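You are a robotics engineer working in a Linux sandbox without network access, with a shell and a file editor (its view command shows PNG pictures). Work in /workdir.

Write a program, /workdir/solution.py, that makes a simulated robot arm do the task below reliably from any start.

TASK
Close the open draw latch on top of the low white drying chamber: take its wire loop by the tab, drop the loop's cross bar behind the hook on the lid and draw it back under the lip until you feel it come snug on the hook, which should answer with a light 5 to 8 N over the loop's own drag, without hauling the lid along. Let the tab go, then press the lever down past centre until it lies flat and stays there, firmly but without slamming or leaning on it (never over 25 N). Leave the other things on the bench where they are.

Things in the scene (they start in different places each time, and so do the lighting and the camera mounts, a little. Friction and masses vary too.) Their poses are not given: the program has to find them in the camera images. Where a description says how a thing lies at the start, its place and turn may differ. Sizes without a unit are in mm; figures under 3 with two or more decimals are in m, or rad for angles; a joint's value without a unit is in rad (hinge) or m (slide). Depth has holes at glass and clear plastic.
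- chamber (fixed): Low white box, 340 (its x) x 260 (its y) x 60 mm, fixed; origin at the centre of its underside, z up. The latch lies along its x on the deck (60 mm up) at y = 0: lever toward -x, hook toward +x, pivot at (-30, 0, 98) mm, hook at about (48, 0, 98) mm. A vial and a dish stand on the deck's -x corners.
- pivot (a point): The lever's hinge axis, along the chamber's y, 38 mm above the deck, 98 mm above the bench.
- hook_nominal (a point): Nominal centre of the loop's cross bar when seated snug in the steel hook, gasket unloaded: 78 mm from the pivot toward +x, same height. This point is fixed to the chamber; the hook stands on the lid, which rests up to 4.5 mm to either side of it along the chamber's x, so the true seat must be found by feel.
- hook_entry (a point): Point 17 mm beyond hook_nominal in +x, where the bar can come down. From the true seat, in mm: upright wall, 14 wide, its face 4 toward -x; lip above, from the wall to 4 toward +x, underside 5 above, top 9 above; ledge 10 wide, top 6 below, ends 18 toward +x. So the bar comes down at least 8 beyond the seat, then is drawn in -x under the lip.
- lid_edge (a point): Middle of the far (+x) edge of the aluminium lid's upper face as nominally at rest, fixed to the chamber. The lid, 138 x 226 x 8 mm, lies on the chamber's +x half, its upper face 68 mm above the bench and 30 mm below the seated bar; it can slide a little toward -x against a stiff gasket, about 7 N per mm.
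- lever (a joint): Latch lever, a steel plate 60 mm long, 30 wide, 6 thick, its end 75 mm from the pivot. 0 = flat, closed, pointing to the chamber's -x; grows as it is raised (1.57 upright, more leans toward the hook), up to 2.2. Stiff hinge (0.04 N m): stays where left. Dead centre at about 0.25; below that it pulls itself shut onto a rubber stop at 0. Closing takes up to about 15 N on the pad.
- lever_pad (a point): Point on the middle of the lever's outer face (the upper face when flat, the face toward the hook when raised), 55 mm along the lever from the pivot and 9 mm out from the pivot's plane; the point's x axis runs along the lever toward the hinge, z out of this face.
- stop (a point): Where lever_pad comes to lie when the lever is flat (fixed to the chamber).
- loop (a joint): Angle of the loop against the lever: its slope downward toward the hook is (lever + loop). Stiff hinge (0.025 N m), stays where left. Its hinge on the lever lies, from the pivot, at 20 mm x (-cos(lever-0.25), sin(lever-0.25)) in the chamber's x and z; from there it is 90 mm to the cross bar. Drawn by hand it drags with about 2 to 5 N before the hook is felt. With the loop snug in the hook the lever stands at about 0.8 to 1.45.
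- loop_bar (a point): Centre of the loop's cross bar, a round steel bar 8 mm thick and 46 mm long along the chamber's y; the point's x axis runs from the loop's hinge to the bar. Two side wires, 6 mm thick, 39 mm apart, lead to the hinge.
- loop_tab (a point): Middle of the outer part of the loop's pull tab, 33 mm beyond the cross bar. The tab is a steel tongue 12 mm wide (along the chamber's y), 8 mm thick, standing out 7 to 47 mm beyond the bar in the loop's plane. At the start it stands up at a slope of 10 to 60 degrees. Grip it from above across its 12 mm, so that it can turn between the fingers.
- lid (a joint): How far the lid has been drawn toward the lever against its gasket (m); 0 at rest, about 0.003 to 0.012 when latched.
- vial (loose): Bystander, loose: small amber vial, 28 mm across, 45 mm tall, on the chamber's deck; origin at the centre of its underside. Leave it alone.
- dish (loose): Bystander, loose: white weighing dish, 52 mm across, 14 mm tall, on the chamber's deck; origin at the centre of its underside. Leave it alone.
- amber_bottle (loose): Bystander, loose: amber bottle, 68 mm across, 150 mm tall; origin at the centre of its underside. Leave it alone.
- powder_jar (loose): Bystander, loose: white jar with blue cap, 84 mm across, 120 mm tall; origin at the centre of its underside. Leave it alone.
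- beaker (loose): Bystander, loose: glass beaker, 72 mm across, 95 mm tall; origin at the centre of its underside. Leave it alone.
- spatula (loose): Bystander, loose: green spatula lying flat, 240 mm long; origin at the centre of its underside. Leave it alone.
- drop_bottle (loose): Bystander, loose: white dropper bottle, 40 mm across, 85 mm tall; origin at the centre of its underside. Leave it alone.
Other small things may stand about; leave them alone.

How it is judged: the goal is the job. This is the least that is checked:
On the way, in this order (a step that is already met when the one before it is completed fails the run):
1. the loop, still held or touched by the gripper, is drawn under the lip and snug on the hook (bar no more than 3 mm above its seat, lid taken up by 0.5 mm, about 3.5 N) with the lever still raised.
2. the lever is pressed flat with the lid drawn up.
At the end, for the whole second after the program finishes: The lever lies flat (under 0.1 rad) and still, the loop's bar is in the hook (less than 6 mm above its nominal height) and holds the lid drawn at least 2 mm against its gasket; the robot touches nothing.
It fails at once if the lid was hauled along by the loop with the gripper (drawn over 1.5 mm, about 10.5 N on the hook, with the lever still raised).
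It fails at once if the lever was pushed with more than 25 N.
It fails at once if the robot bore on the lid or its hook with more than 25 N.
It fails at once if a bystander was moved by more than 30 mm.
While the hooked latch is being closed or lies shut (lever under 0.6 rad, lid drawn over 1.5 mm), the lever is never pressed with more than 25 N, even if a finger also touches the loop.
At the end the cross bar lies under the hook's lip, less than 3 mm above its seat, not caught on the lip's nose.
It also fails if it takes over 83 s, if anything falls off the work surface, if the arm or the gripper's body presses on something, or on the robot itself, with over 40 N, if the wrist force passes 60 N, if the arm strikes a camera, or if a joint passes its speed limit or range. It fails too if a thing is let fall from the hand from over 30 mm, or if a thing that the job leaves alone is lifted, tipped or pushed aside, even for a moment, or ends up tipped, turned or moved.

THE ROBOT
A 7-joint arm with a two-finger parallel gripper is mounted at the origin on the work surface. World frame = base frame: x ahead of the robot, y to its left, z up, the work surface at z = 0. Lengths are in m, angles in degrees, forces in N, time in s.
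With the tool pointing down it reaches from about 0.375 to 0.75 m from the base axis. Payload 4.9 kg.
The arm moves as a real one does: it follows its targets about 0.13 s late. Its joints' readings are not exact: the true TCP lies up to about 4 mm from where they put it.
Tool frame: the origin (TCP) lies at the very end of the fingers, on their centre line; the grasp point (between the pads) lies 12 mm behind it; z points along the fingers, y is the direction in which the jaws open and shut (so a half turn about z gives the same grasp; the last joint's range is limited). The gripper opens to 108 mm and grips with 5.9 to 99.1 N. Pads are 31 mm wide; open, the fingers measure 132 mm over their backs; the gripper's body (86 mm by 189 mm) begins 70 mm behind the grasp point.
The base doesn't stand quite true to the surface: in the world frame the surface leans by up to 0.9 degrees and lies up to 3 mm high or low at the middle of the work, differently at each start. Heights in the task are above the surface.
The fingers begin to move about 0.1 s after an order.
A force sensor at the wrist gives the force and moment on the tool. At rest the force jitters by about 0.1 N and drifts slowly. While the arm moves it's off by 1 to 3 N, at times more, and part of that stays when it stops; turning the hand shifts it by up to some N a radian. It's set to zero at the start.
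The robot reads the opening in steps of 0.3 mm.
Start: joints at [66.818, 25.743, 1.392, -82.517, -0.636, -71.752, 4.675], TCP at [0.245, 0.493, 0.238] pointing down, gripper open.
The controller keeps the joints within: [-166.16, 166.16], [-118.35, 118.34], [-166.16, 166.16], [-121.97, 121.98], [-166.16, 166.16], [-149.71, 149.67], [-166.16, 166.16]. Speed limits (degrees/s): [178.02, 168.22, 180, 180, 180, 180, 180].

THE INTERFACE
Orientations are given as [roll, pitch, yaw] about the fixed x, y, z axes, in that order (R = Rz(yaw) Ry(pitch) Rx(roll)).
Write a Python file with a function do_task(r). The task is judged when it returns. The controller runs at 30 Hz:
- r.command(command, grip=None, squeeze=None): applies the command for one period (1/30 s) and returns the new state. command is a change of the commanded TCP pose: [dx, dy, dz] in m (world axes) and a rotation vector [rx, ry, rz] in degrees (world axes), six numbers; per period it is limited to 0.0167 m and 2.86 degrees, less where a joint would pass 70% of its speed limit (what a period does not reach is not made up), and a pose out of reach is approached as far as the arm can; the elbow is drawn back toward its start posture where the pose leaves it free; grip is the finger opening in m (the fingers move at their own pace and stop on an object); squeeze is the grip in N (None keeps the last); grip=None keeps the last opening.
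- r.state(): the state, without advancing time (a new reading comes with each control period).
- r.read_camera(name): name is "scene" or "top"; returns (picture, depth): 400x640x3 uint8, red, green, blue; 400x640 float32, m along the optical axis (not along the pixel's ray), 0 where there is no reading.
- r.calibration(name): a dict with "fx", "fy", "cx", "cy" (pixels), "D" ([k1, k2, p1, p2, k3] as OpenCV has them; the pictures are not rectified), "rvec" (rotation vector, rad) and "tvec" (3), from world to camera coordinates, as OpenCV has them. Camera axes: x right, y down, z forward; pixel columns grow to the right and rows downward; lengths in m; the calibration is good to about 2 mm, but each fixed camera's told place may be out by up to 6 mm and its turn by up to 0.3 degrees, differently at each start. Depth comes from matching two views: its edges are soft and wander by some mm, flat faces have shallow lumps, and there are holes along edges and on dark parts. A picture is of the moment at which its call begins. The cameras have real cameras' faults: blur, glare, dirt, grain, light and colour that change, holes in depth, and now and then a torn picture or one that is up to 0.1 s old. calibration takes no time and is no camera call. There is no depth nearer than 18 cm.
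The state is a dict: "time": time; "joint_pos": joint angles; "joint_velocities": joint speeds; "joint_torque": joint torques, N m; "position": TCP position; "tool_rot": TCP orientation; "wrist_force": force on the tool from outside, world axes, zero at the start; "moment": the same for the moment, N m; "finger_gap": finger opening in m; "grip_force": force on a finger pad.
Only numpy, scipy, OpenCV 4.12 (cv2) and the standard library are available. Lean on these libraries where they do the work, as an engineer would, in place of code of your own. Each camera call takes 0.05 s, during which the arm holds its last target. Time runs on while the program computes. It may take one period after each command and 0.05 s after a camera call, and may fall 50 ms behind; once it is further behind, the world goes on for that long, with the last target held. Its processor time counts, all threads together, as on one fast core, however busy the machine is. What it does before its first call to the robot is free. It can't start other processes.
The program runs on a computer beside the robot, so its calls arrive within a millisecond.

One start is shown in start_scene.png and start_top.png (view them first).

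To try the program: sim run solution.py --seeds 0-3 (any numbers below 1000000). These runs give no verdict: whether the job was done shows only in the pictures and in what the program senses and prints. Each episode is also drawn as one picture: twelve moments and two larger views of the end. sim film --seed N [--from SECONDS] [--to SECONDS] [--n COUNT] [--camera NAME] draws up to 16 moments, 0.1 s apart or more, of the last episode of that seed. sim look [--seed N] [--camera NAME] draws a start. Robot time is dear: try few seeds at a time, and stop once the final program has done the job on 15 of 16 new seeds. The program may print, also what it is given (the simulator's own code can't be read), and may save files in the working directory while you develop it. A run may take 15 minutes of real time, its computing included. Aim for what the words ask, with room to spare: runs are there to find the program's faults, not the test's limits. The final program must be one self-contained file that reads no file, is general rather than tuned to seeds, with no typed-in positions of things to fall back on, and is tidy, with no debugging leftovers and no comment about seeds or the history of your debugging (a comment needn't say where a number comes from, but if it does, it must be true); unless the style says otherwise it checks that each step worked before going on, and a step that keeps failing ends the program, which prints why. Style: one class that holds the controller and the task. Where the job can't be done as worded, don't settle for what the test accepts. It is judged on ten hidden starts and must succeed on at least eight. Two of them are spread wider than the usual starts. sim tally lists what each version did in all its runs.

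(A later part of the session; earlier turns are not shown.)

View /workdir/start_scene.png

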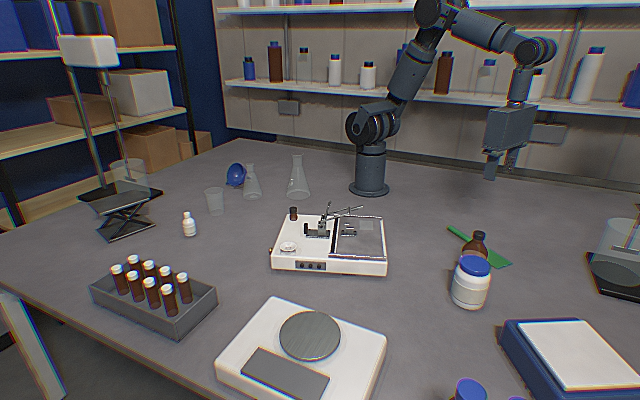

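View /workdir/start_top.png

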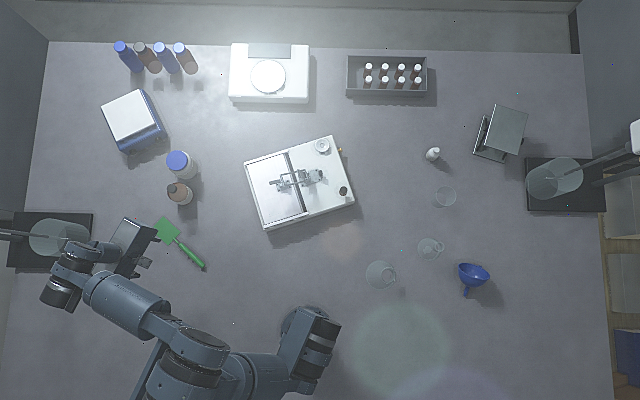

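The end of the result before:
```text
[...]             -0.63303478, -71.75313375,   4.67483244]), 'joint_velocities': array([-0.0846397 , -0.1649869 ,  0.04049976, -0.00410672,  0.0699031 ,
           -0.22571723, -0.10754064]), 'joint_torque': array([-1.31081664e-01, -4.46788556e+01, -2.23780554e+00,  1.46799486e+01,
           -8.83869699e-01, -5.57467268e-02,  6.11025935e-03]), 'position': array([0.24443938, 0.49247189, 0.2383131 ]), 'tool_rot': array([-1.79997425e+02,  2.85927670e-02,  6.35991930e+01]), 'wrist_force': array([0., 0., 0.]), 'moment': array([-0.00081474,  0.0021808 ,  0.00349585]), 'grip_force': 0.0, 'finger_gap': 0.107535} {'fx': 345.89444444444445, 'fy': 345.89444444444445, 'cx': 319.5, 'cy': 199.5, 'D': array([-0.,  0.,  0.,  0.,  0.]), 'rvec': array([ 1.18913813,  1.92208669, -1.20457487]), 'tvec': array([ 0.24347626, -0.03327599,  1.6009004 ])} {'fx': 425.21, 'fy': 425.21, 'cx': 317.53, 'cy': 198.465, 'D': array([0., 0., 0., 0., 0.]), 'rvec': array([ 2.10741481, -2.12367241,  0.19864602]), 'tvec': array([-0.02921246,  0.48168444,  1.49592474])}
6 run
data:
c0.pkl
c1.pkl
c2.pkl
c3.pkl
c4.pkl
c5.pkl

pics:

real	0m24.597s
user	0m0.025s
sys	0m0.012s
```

```bash
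cd /workdir; cat > v.py <<'E'
import pickle,numpy as np,cv2
from scipy.spatial.transform import Rotation as Ro
def proj(c,P):
    R=Ro.from_rotvec(c['rvec']).as_matrix(); q=P@R.T+c['tvec']
    return np.stack([q[...,0]/q[...,2]*c['fx']+c['cx'],q[...,1]/q[...,2]*c['fy']+c['cy']],-1)
def cloud(c,d):
    R=Ro.from_rotvec(c['rvec']).as_matrix(); v,u=np.mgrid[:400,:640]
    q=np.stack([(u-c['cx'])/c['fx']*d,(v-c['cy'])/c['fy']*d,d],-1)
    return (q-c['tvec'])@R
if __name__=='__main__':
  for n,(w,h) in (('scene',(80,55)),('top',(80,65))):
    rows=[]
    for k in range(6):
        D=pickle.load(open(f'data/c{k}.pkl','rb')); c=D[n+'_cal']
        if k==0: print(-Ro.from_rotvec(c['rvec']).as_matrix().T@c['tvec'])
        im=np.median([a for a,b in D[n]],0).astype(np.uint8); d=D[n][0][1]
        u,v=proj(c,np.array([.55,0,.07])).astype(int)
        z=cloud(c,d)[...,2]; zc=cv2.applyColorMap(np.clip((z+.01)/.18*255,0,255).astype(np.uint8),cv2.COLORMAP_TURBO); zc[d==0]=0
        t=[cv2.resize(x[v-h:v+h,u-w:u+w],None,fx=4,fy=4,interpolation=i) for x,i in((im[...,::-1],cv2.INTER_CUBIC),(zc,0))]
        rows.append(np.vstack(t))
    cv2.imwrite(f'pics/{n}_a.png',np.hstack(rows[:3]));cv2.imwrite(f'pics/{n}_b.png',np.hstack(rows[3:]))
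E
python3 v.py
```

View /workdir/pics/scene_a.png

View /workdir/pics/top_a.png

View /workdir/pics/scene_b.png

View /workdir/pics/top_b.png

```text
[1.38812827 0.4284063  0.66328232]
[ 0.18180359 -0.04141418  1.55771641]
```

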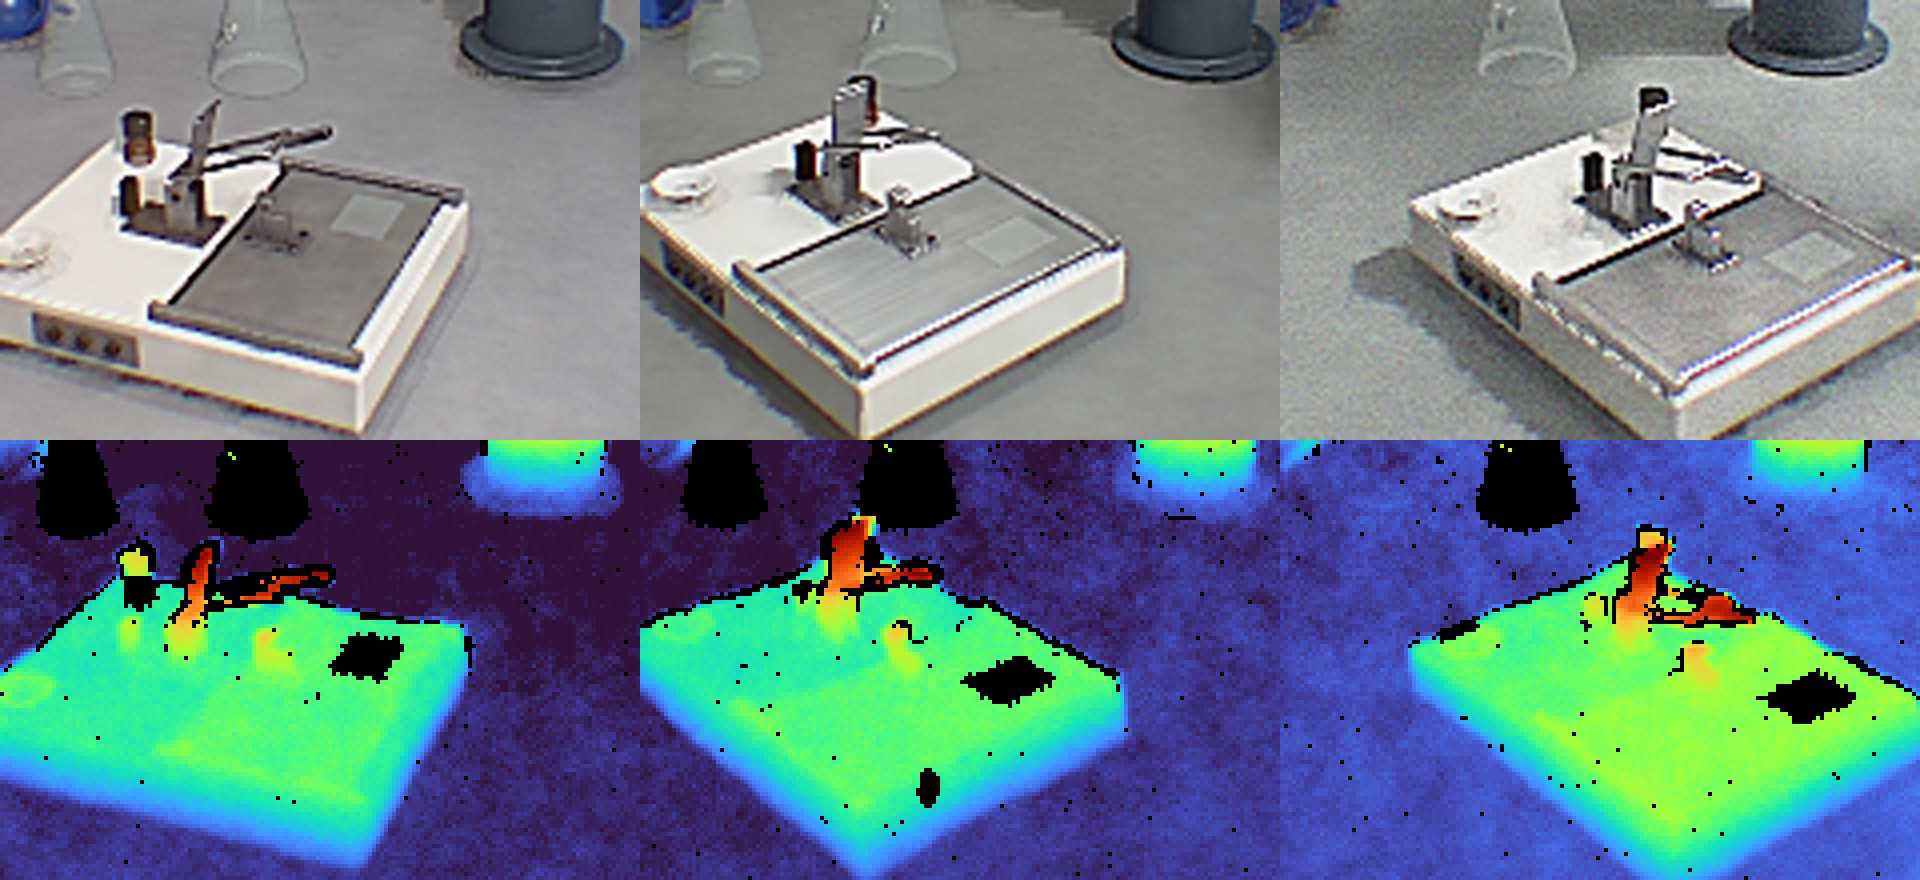

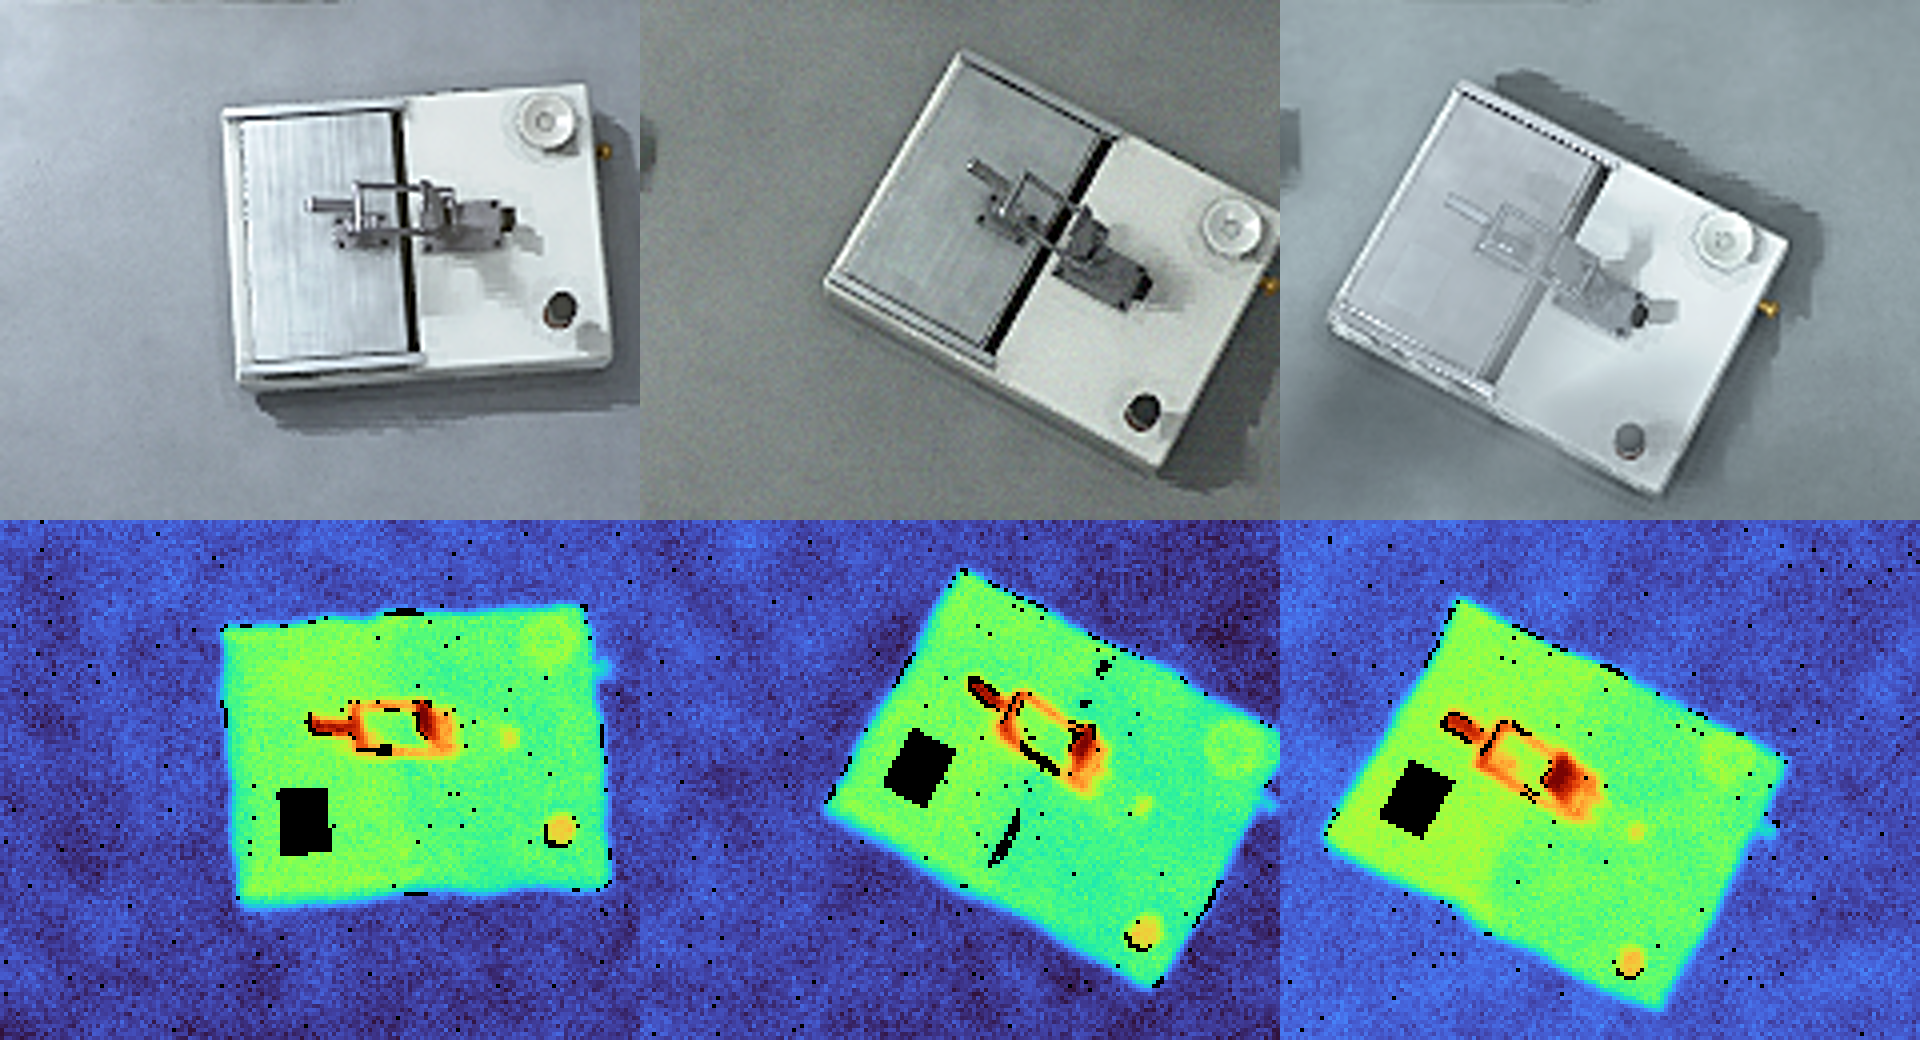

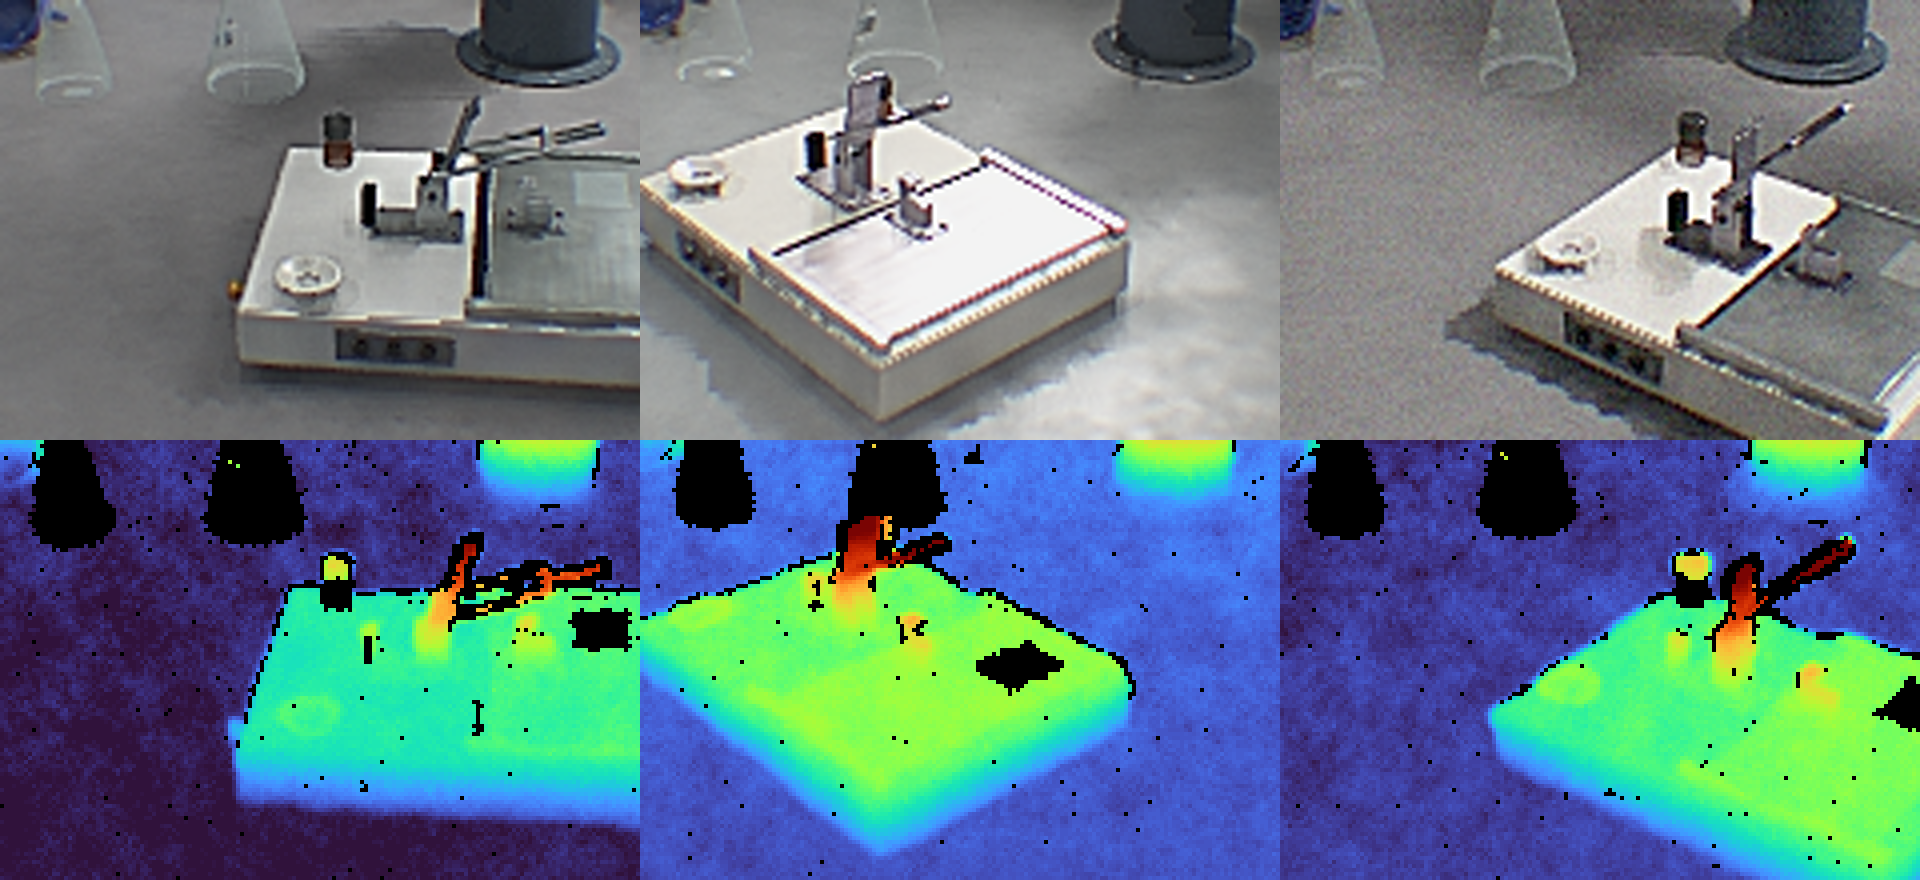

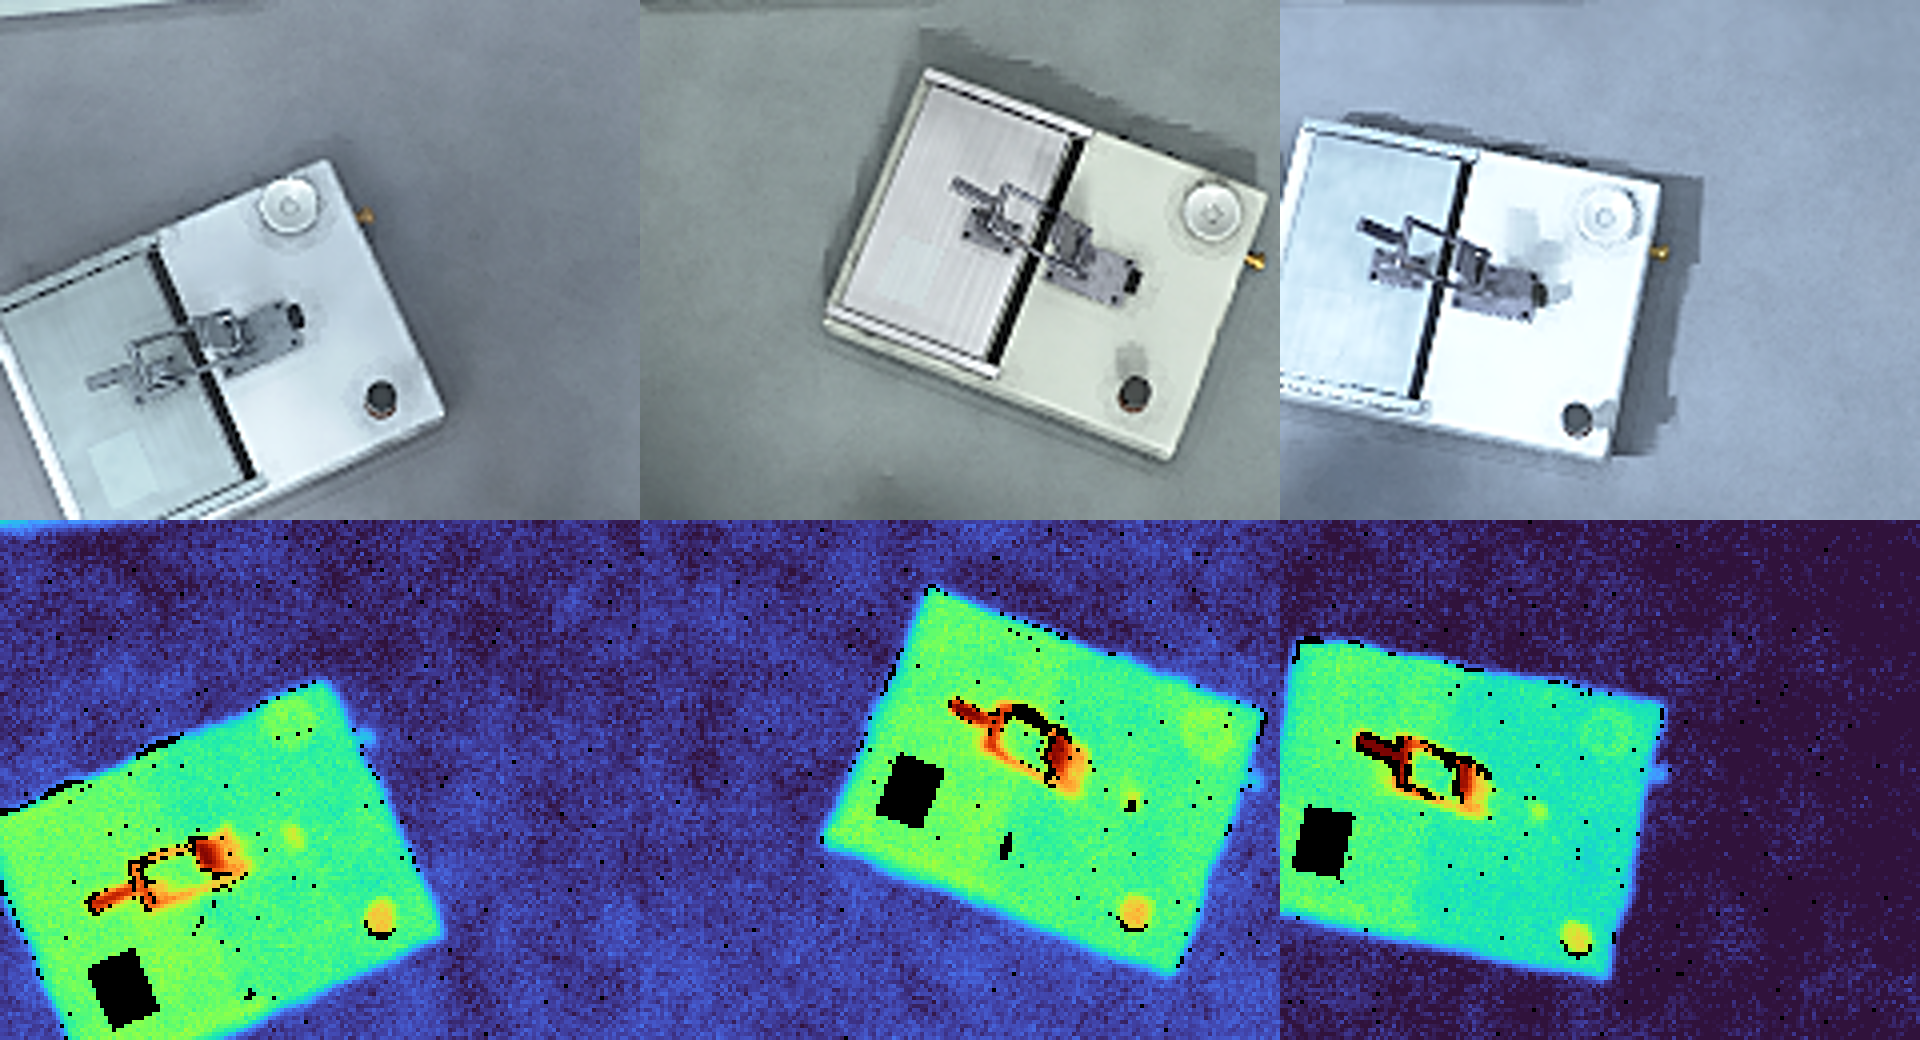

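```bash
cd /workdir; cat > p.py <<'E'
import pickle,numpy as np,cv2,warnings
warnings.simplefilter('ignore')
from v import *
from scipy.optimize import least_squares
def med(fr):
    d=np.array([b for a,b in fr]); d[d==0]=np.nan
    return np.nan_to_num(np.nanmedian(d,0))
def plane(P):
    A=np.c_[P[:,:2],np.ones(len(P))]; c=np.array([0,0,np.median(P[:,2])])
    for t in (.02,.012,.008,.006):
        m=abs(A@c-P[:,2])<t; c=np.linalg.lstsq(A[m],P[m,2],rcond=None)[0]
    return c
rows=[];orth=[]
for k in range(6):
    D=pickle.load(open(f'data/c{k}.pkl','rb')); row=[]
    for n in('top','scene'):
        c=D[n+'_cal']; d=med(D[n]); P=cloud(c,d)
        m=(d>0)&(abs(P[...,0]-.55)<.35)&(abs(P[...,1])<.4)&(abs(P[...,2])<.03)
        pl=plane(P[m]); h=P[...,2]-P[...,0]*pl[0]-P[...,1]*pl[1]-pl[2]
        if n=='top':
            M=((h>.04)&(d>0)).astype(np.uint8); N,L=cv2.connectedComponents(M)
            for i in range(1,N):
                q=P[(L==i)&(h<.08)][:,:2]
                if len(q)<2000: continue
                (cx,cy),(w,hh),a=cv2.minAreaRect(q.astype(np.float32))
                print('   ',np.round([cx,cy,w,hh,a,np.median(h[L==i])],3))
                if abs(max(w,hh)-.34)<.03 and abs(min(w,hh)-.26)<.03:
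                    a=np.radians(a+(90 if w<hh else 0)); a=a%np.pi; C=np.array([cx,cy]); A=a
        print(k,n,np.degrees(pl[:2]).round(2),round(pl@[*C,1],4), 'frame sd',np.median(np.std([b for a,b in D[n]],0)[m]))
        R=np.array([[np.cos(A),-np.sin(A)],[np.sin(A),np.cos(A)]])
        q=np.dstack([(P[...,:2]-C)@R,h])[d>0]*1000
        im=np.full((500,800,3),255,np.uint8)
        for p in q[(abs(q[:,1])<32)&(abs(q[:,0])<200)]:
            cv2.circle(im,(int(400+p[0]*2),int(490-p[2]*2)),2,(0,0,255) if abs(p[1])<10 else (255,0,0),-1)
        cv2.circle(im,(340,490-196),5,(0,160,0),-1)
        row.append(im)
        if n=='top':
            g=np.mgrid[-.15:.15:.0005,-.2:.2:.0005]; W=np.dstack([g[1],-g[0]])@R.T+C
            W=np.dstack([W,W@pl[:2]+pl[2]+.064]); uv=proj(c,W).astype(np.float32)
            orth.append(cv2.remap(np.mean([a for a,b in D[n]],0).astype(np.uint8)[...,::-1],uv[...,0],uv[...,1],cv2.INTER_CUBIC))
    rows.append(np.vstack(row))
cv2.imwrite('pics/xz.png',cv2.resize(np.vstack([np.hstack(rows[:3]),np.hstack(rows[3:])]),None,fx=.8,fy=.8,interpolation=cv2.INTER_AREA))
cv2.imwrite('pics/or.png',np.vstack([np.hstack(orth[:3]),np.hstack(orth[3:])]))
D=pickle.load(open('data/c0.pkl','rb'));im=np.mean([a for a,b in D['scene']],0).astype(np.uint8)[...,::-1]
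cv2.imwrite('pics/g.png',cv2.resize(im[80:200,450:570],None,fx=7,fy=7,interpolation=cv2.INTER_CUBIC))
E
python3 p.py
```

View /workdir/pics/xz.png

View /workdir/pics/or.png

View /workdir/pics/g.png

```text
    [9.4800e-01 1.6500e-01 3.0200e-01 2.2600e-01 8.9336e+01 6.1000e-02]
    [ 0.586 -0.082  0.266  0.346  4.254  0.064]
0 top [ 0.72 -0.01] 0.0039 frame sd 0.0034613216
0 scene [0.88 0.13] -0.0042 frame sd 0.0025356067
    [9.5700e-01 1.7000e-01 3.0100e-01 2.3200e-01 8.9579e+01 6.1000e-02]
    [ 5.7500e-01 -8.7000e-02  3.5300e-01  2.7000e-01  6.8378e+01  6.4000e-02]
1 top [0.19 0.62] 0.0004 frame sd 0.0033706697
1 scene [0.06 0.78] -0.0042 frame sd 0.002536951
    [0.953 0.166 0.231 0.301 0.163 0.062]
    [5.4000e-01 4.3000e-02 3.4700e-01 2.6500e-01 6.3741e+01 6.3000e-02]
2 top [-0.23  0.45] 0.0082 frame sd 0.0034184922
2 scene [-0.1   0.69] 0.0071 frame sd 0.0025680421
    [9.4800e-01 1.7800e-01 2.9900e-01 2.2700e-01 8.9893e+01 6.1000e-02]
    [ 0.479  0.107  0.269  0.342 19.4    0.063]
3 top [-0.73  0.22] 0.0008 frame sd 0.0033870395
3 scene [-0.69  0.1 ] -0.006 frame sd 0.002531061
    [9.4700e-01 1.6900e-01 2.9800e-01 2.2700e-01 8.9791e+01 6.2000e-02]
    [ 5.5900e-01 -7.7000e-02  3.4100e-01  2.6500e-01  6.7273e+01  6.3000e-02]
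4 top [-0.61 -0.07] 0.001 frame sd 0.003464786
4 scene [-0.74 -0.23] 0.0085 frame sd 0.002533278
    [9.5600e-01 1.6700e-01 3.0300e-01 2.3100e-01 8.9228e+01 6.2000e-02]
    [5.4100e-01 1.4000e-01 3.4800e-01 2.6500e-01 7.8057e+01 6.3000e-02]
5 top [-0.06  0.71] -0.007 frame sd 0.003524225
5 scene [-0.16  0.64] 0.0037 frame sd 0.0026758476
```

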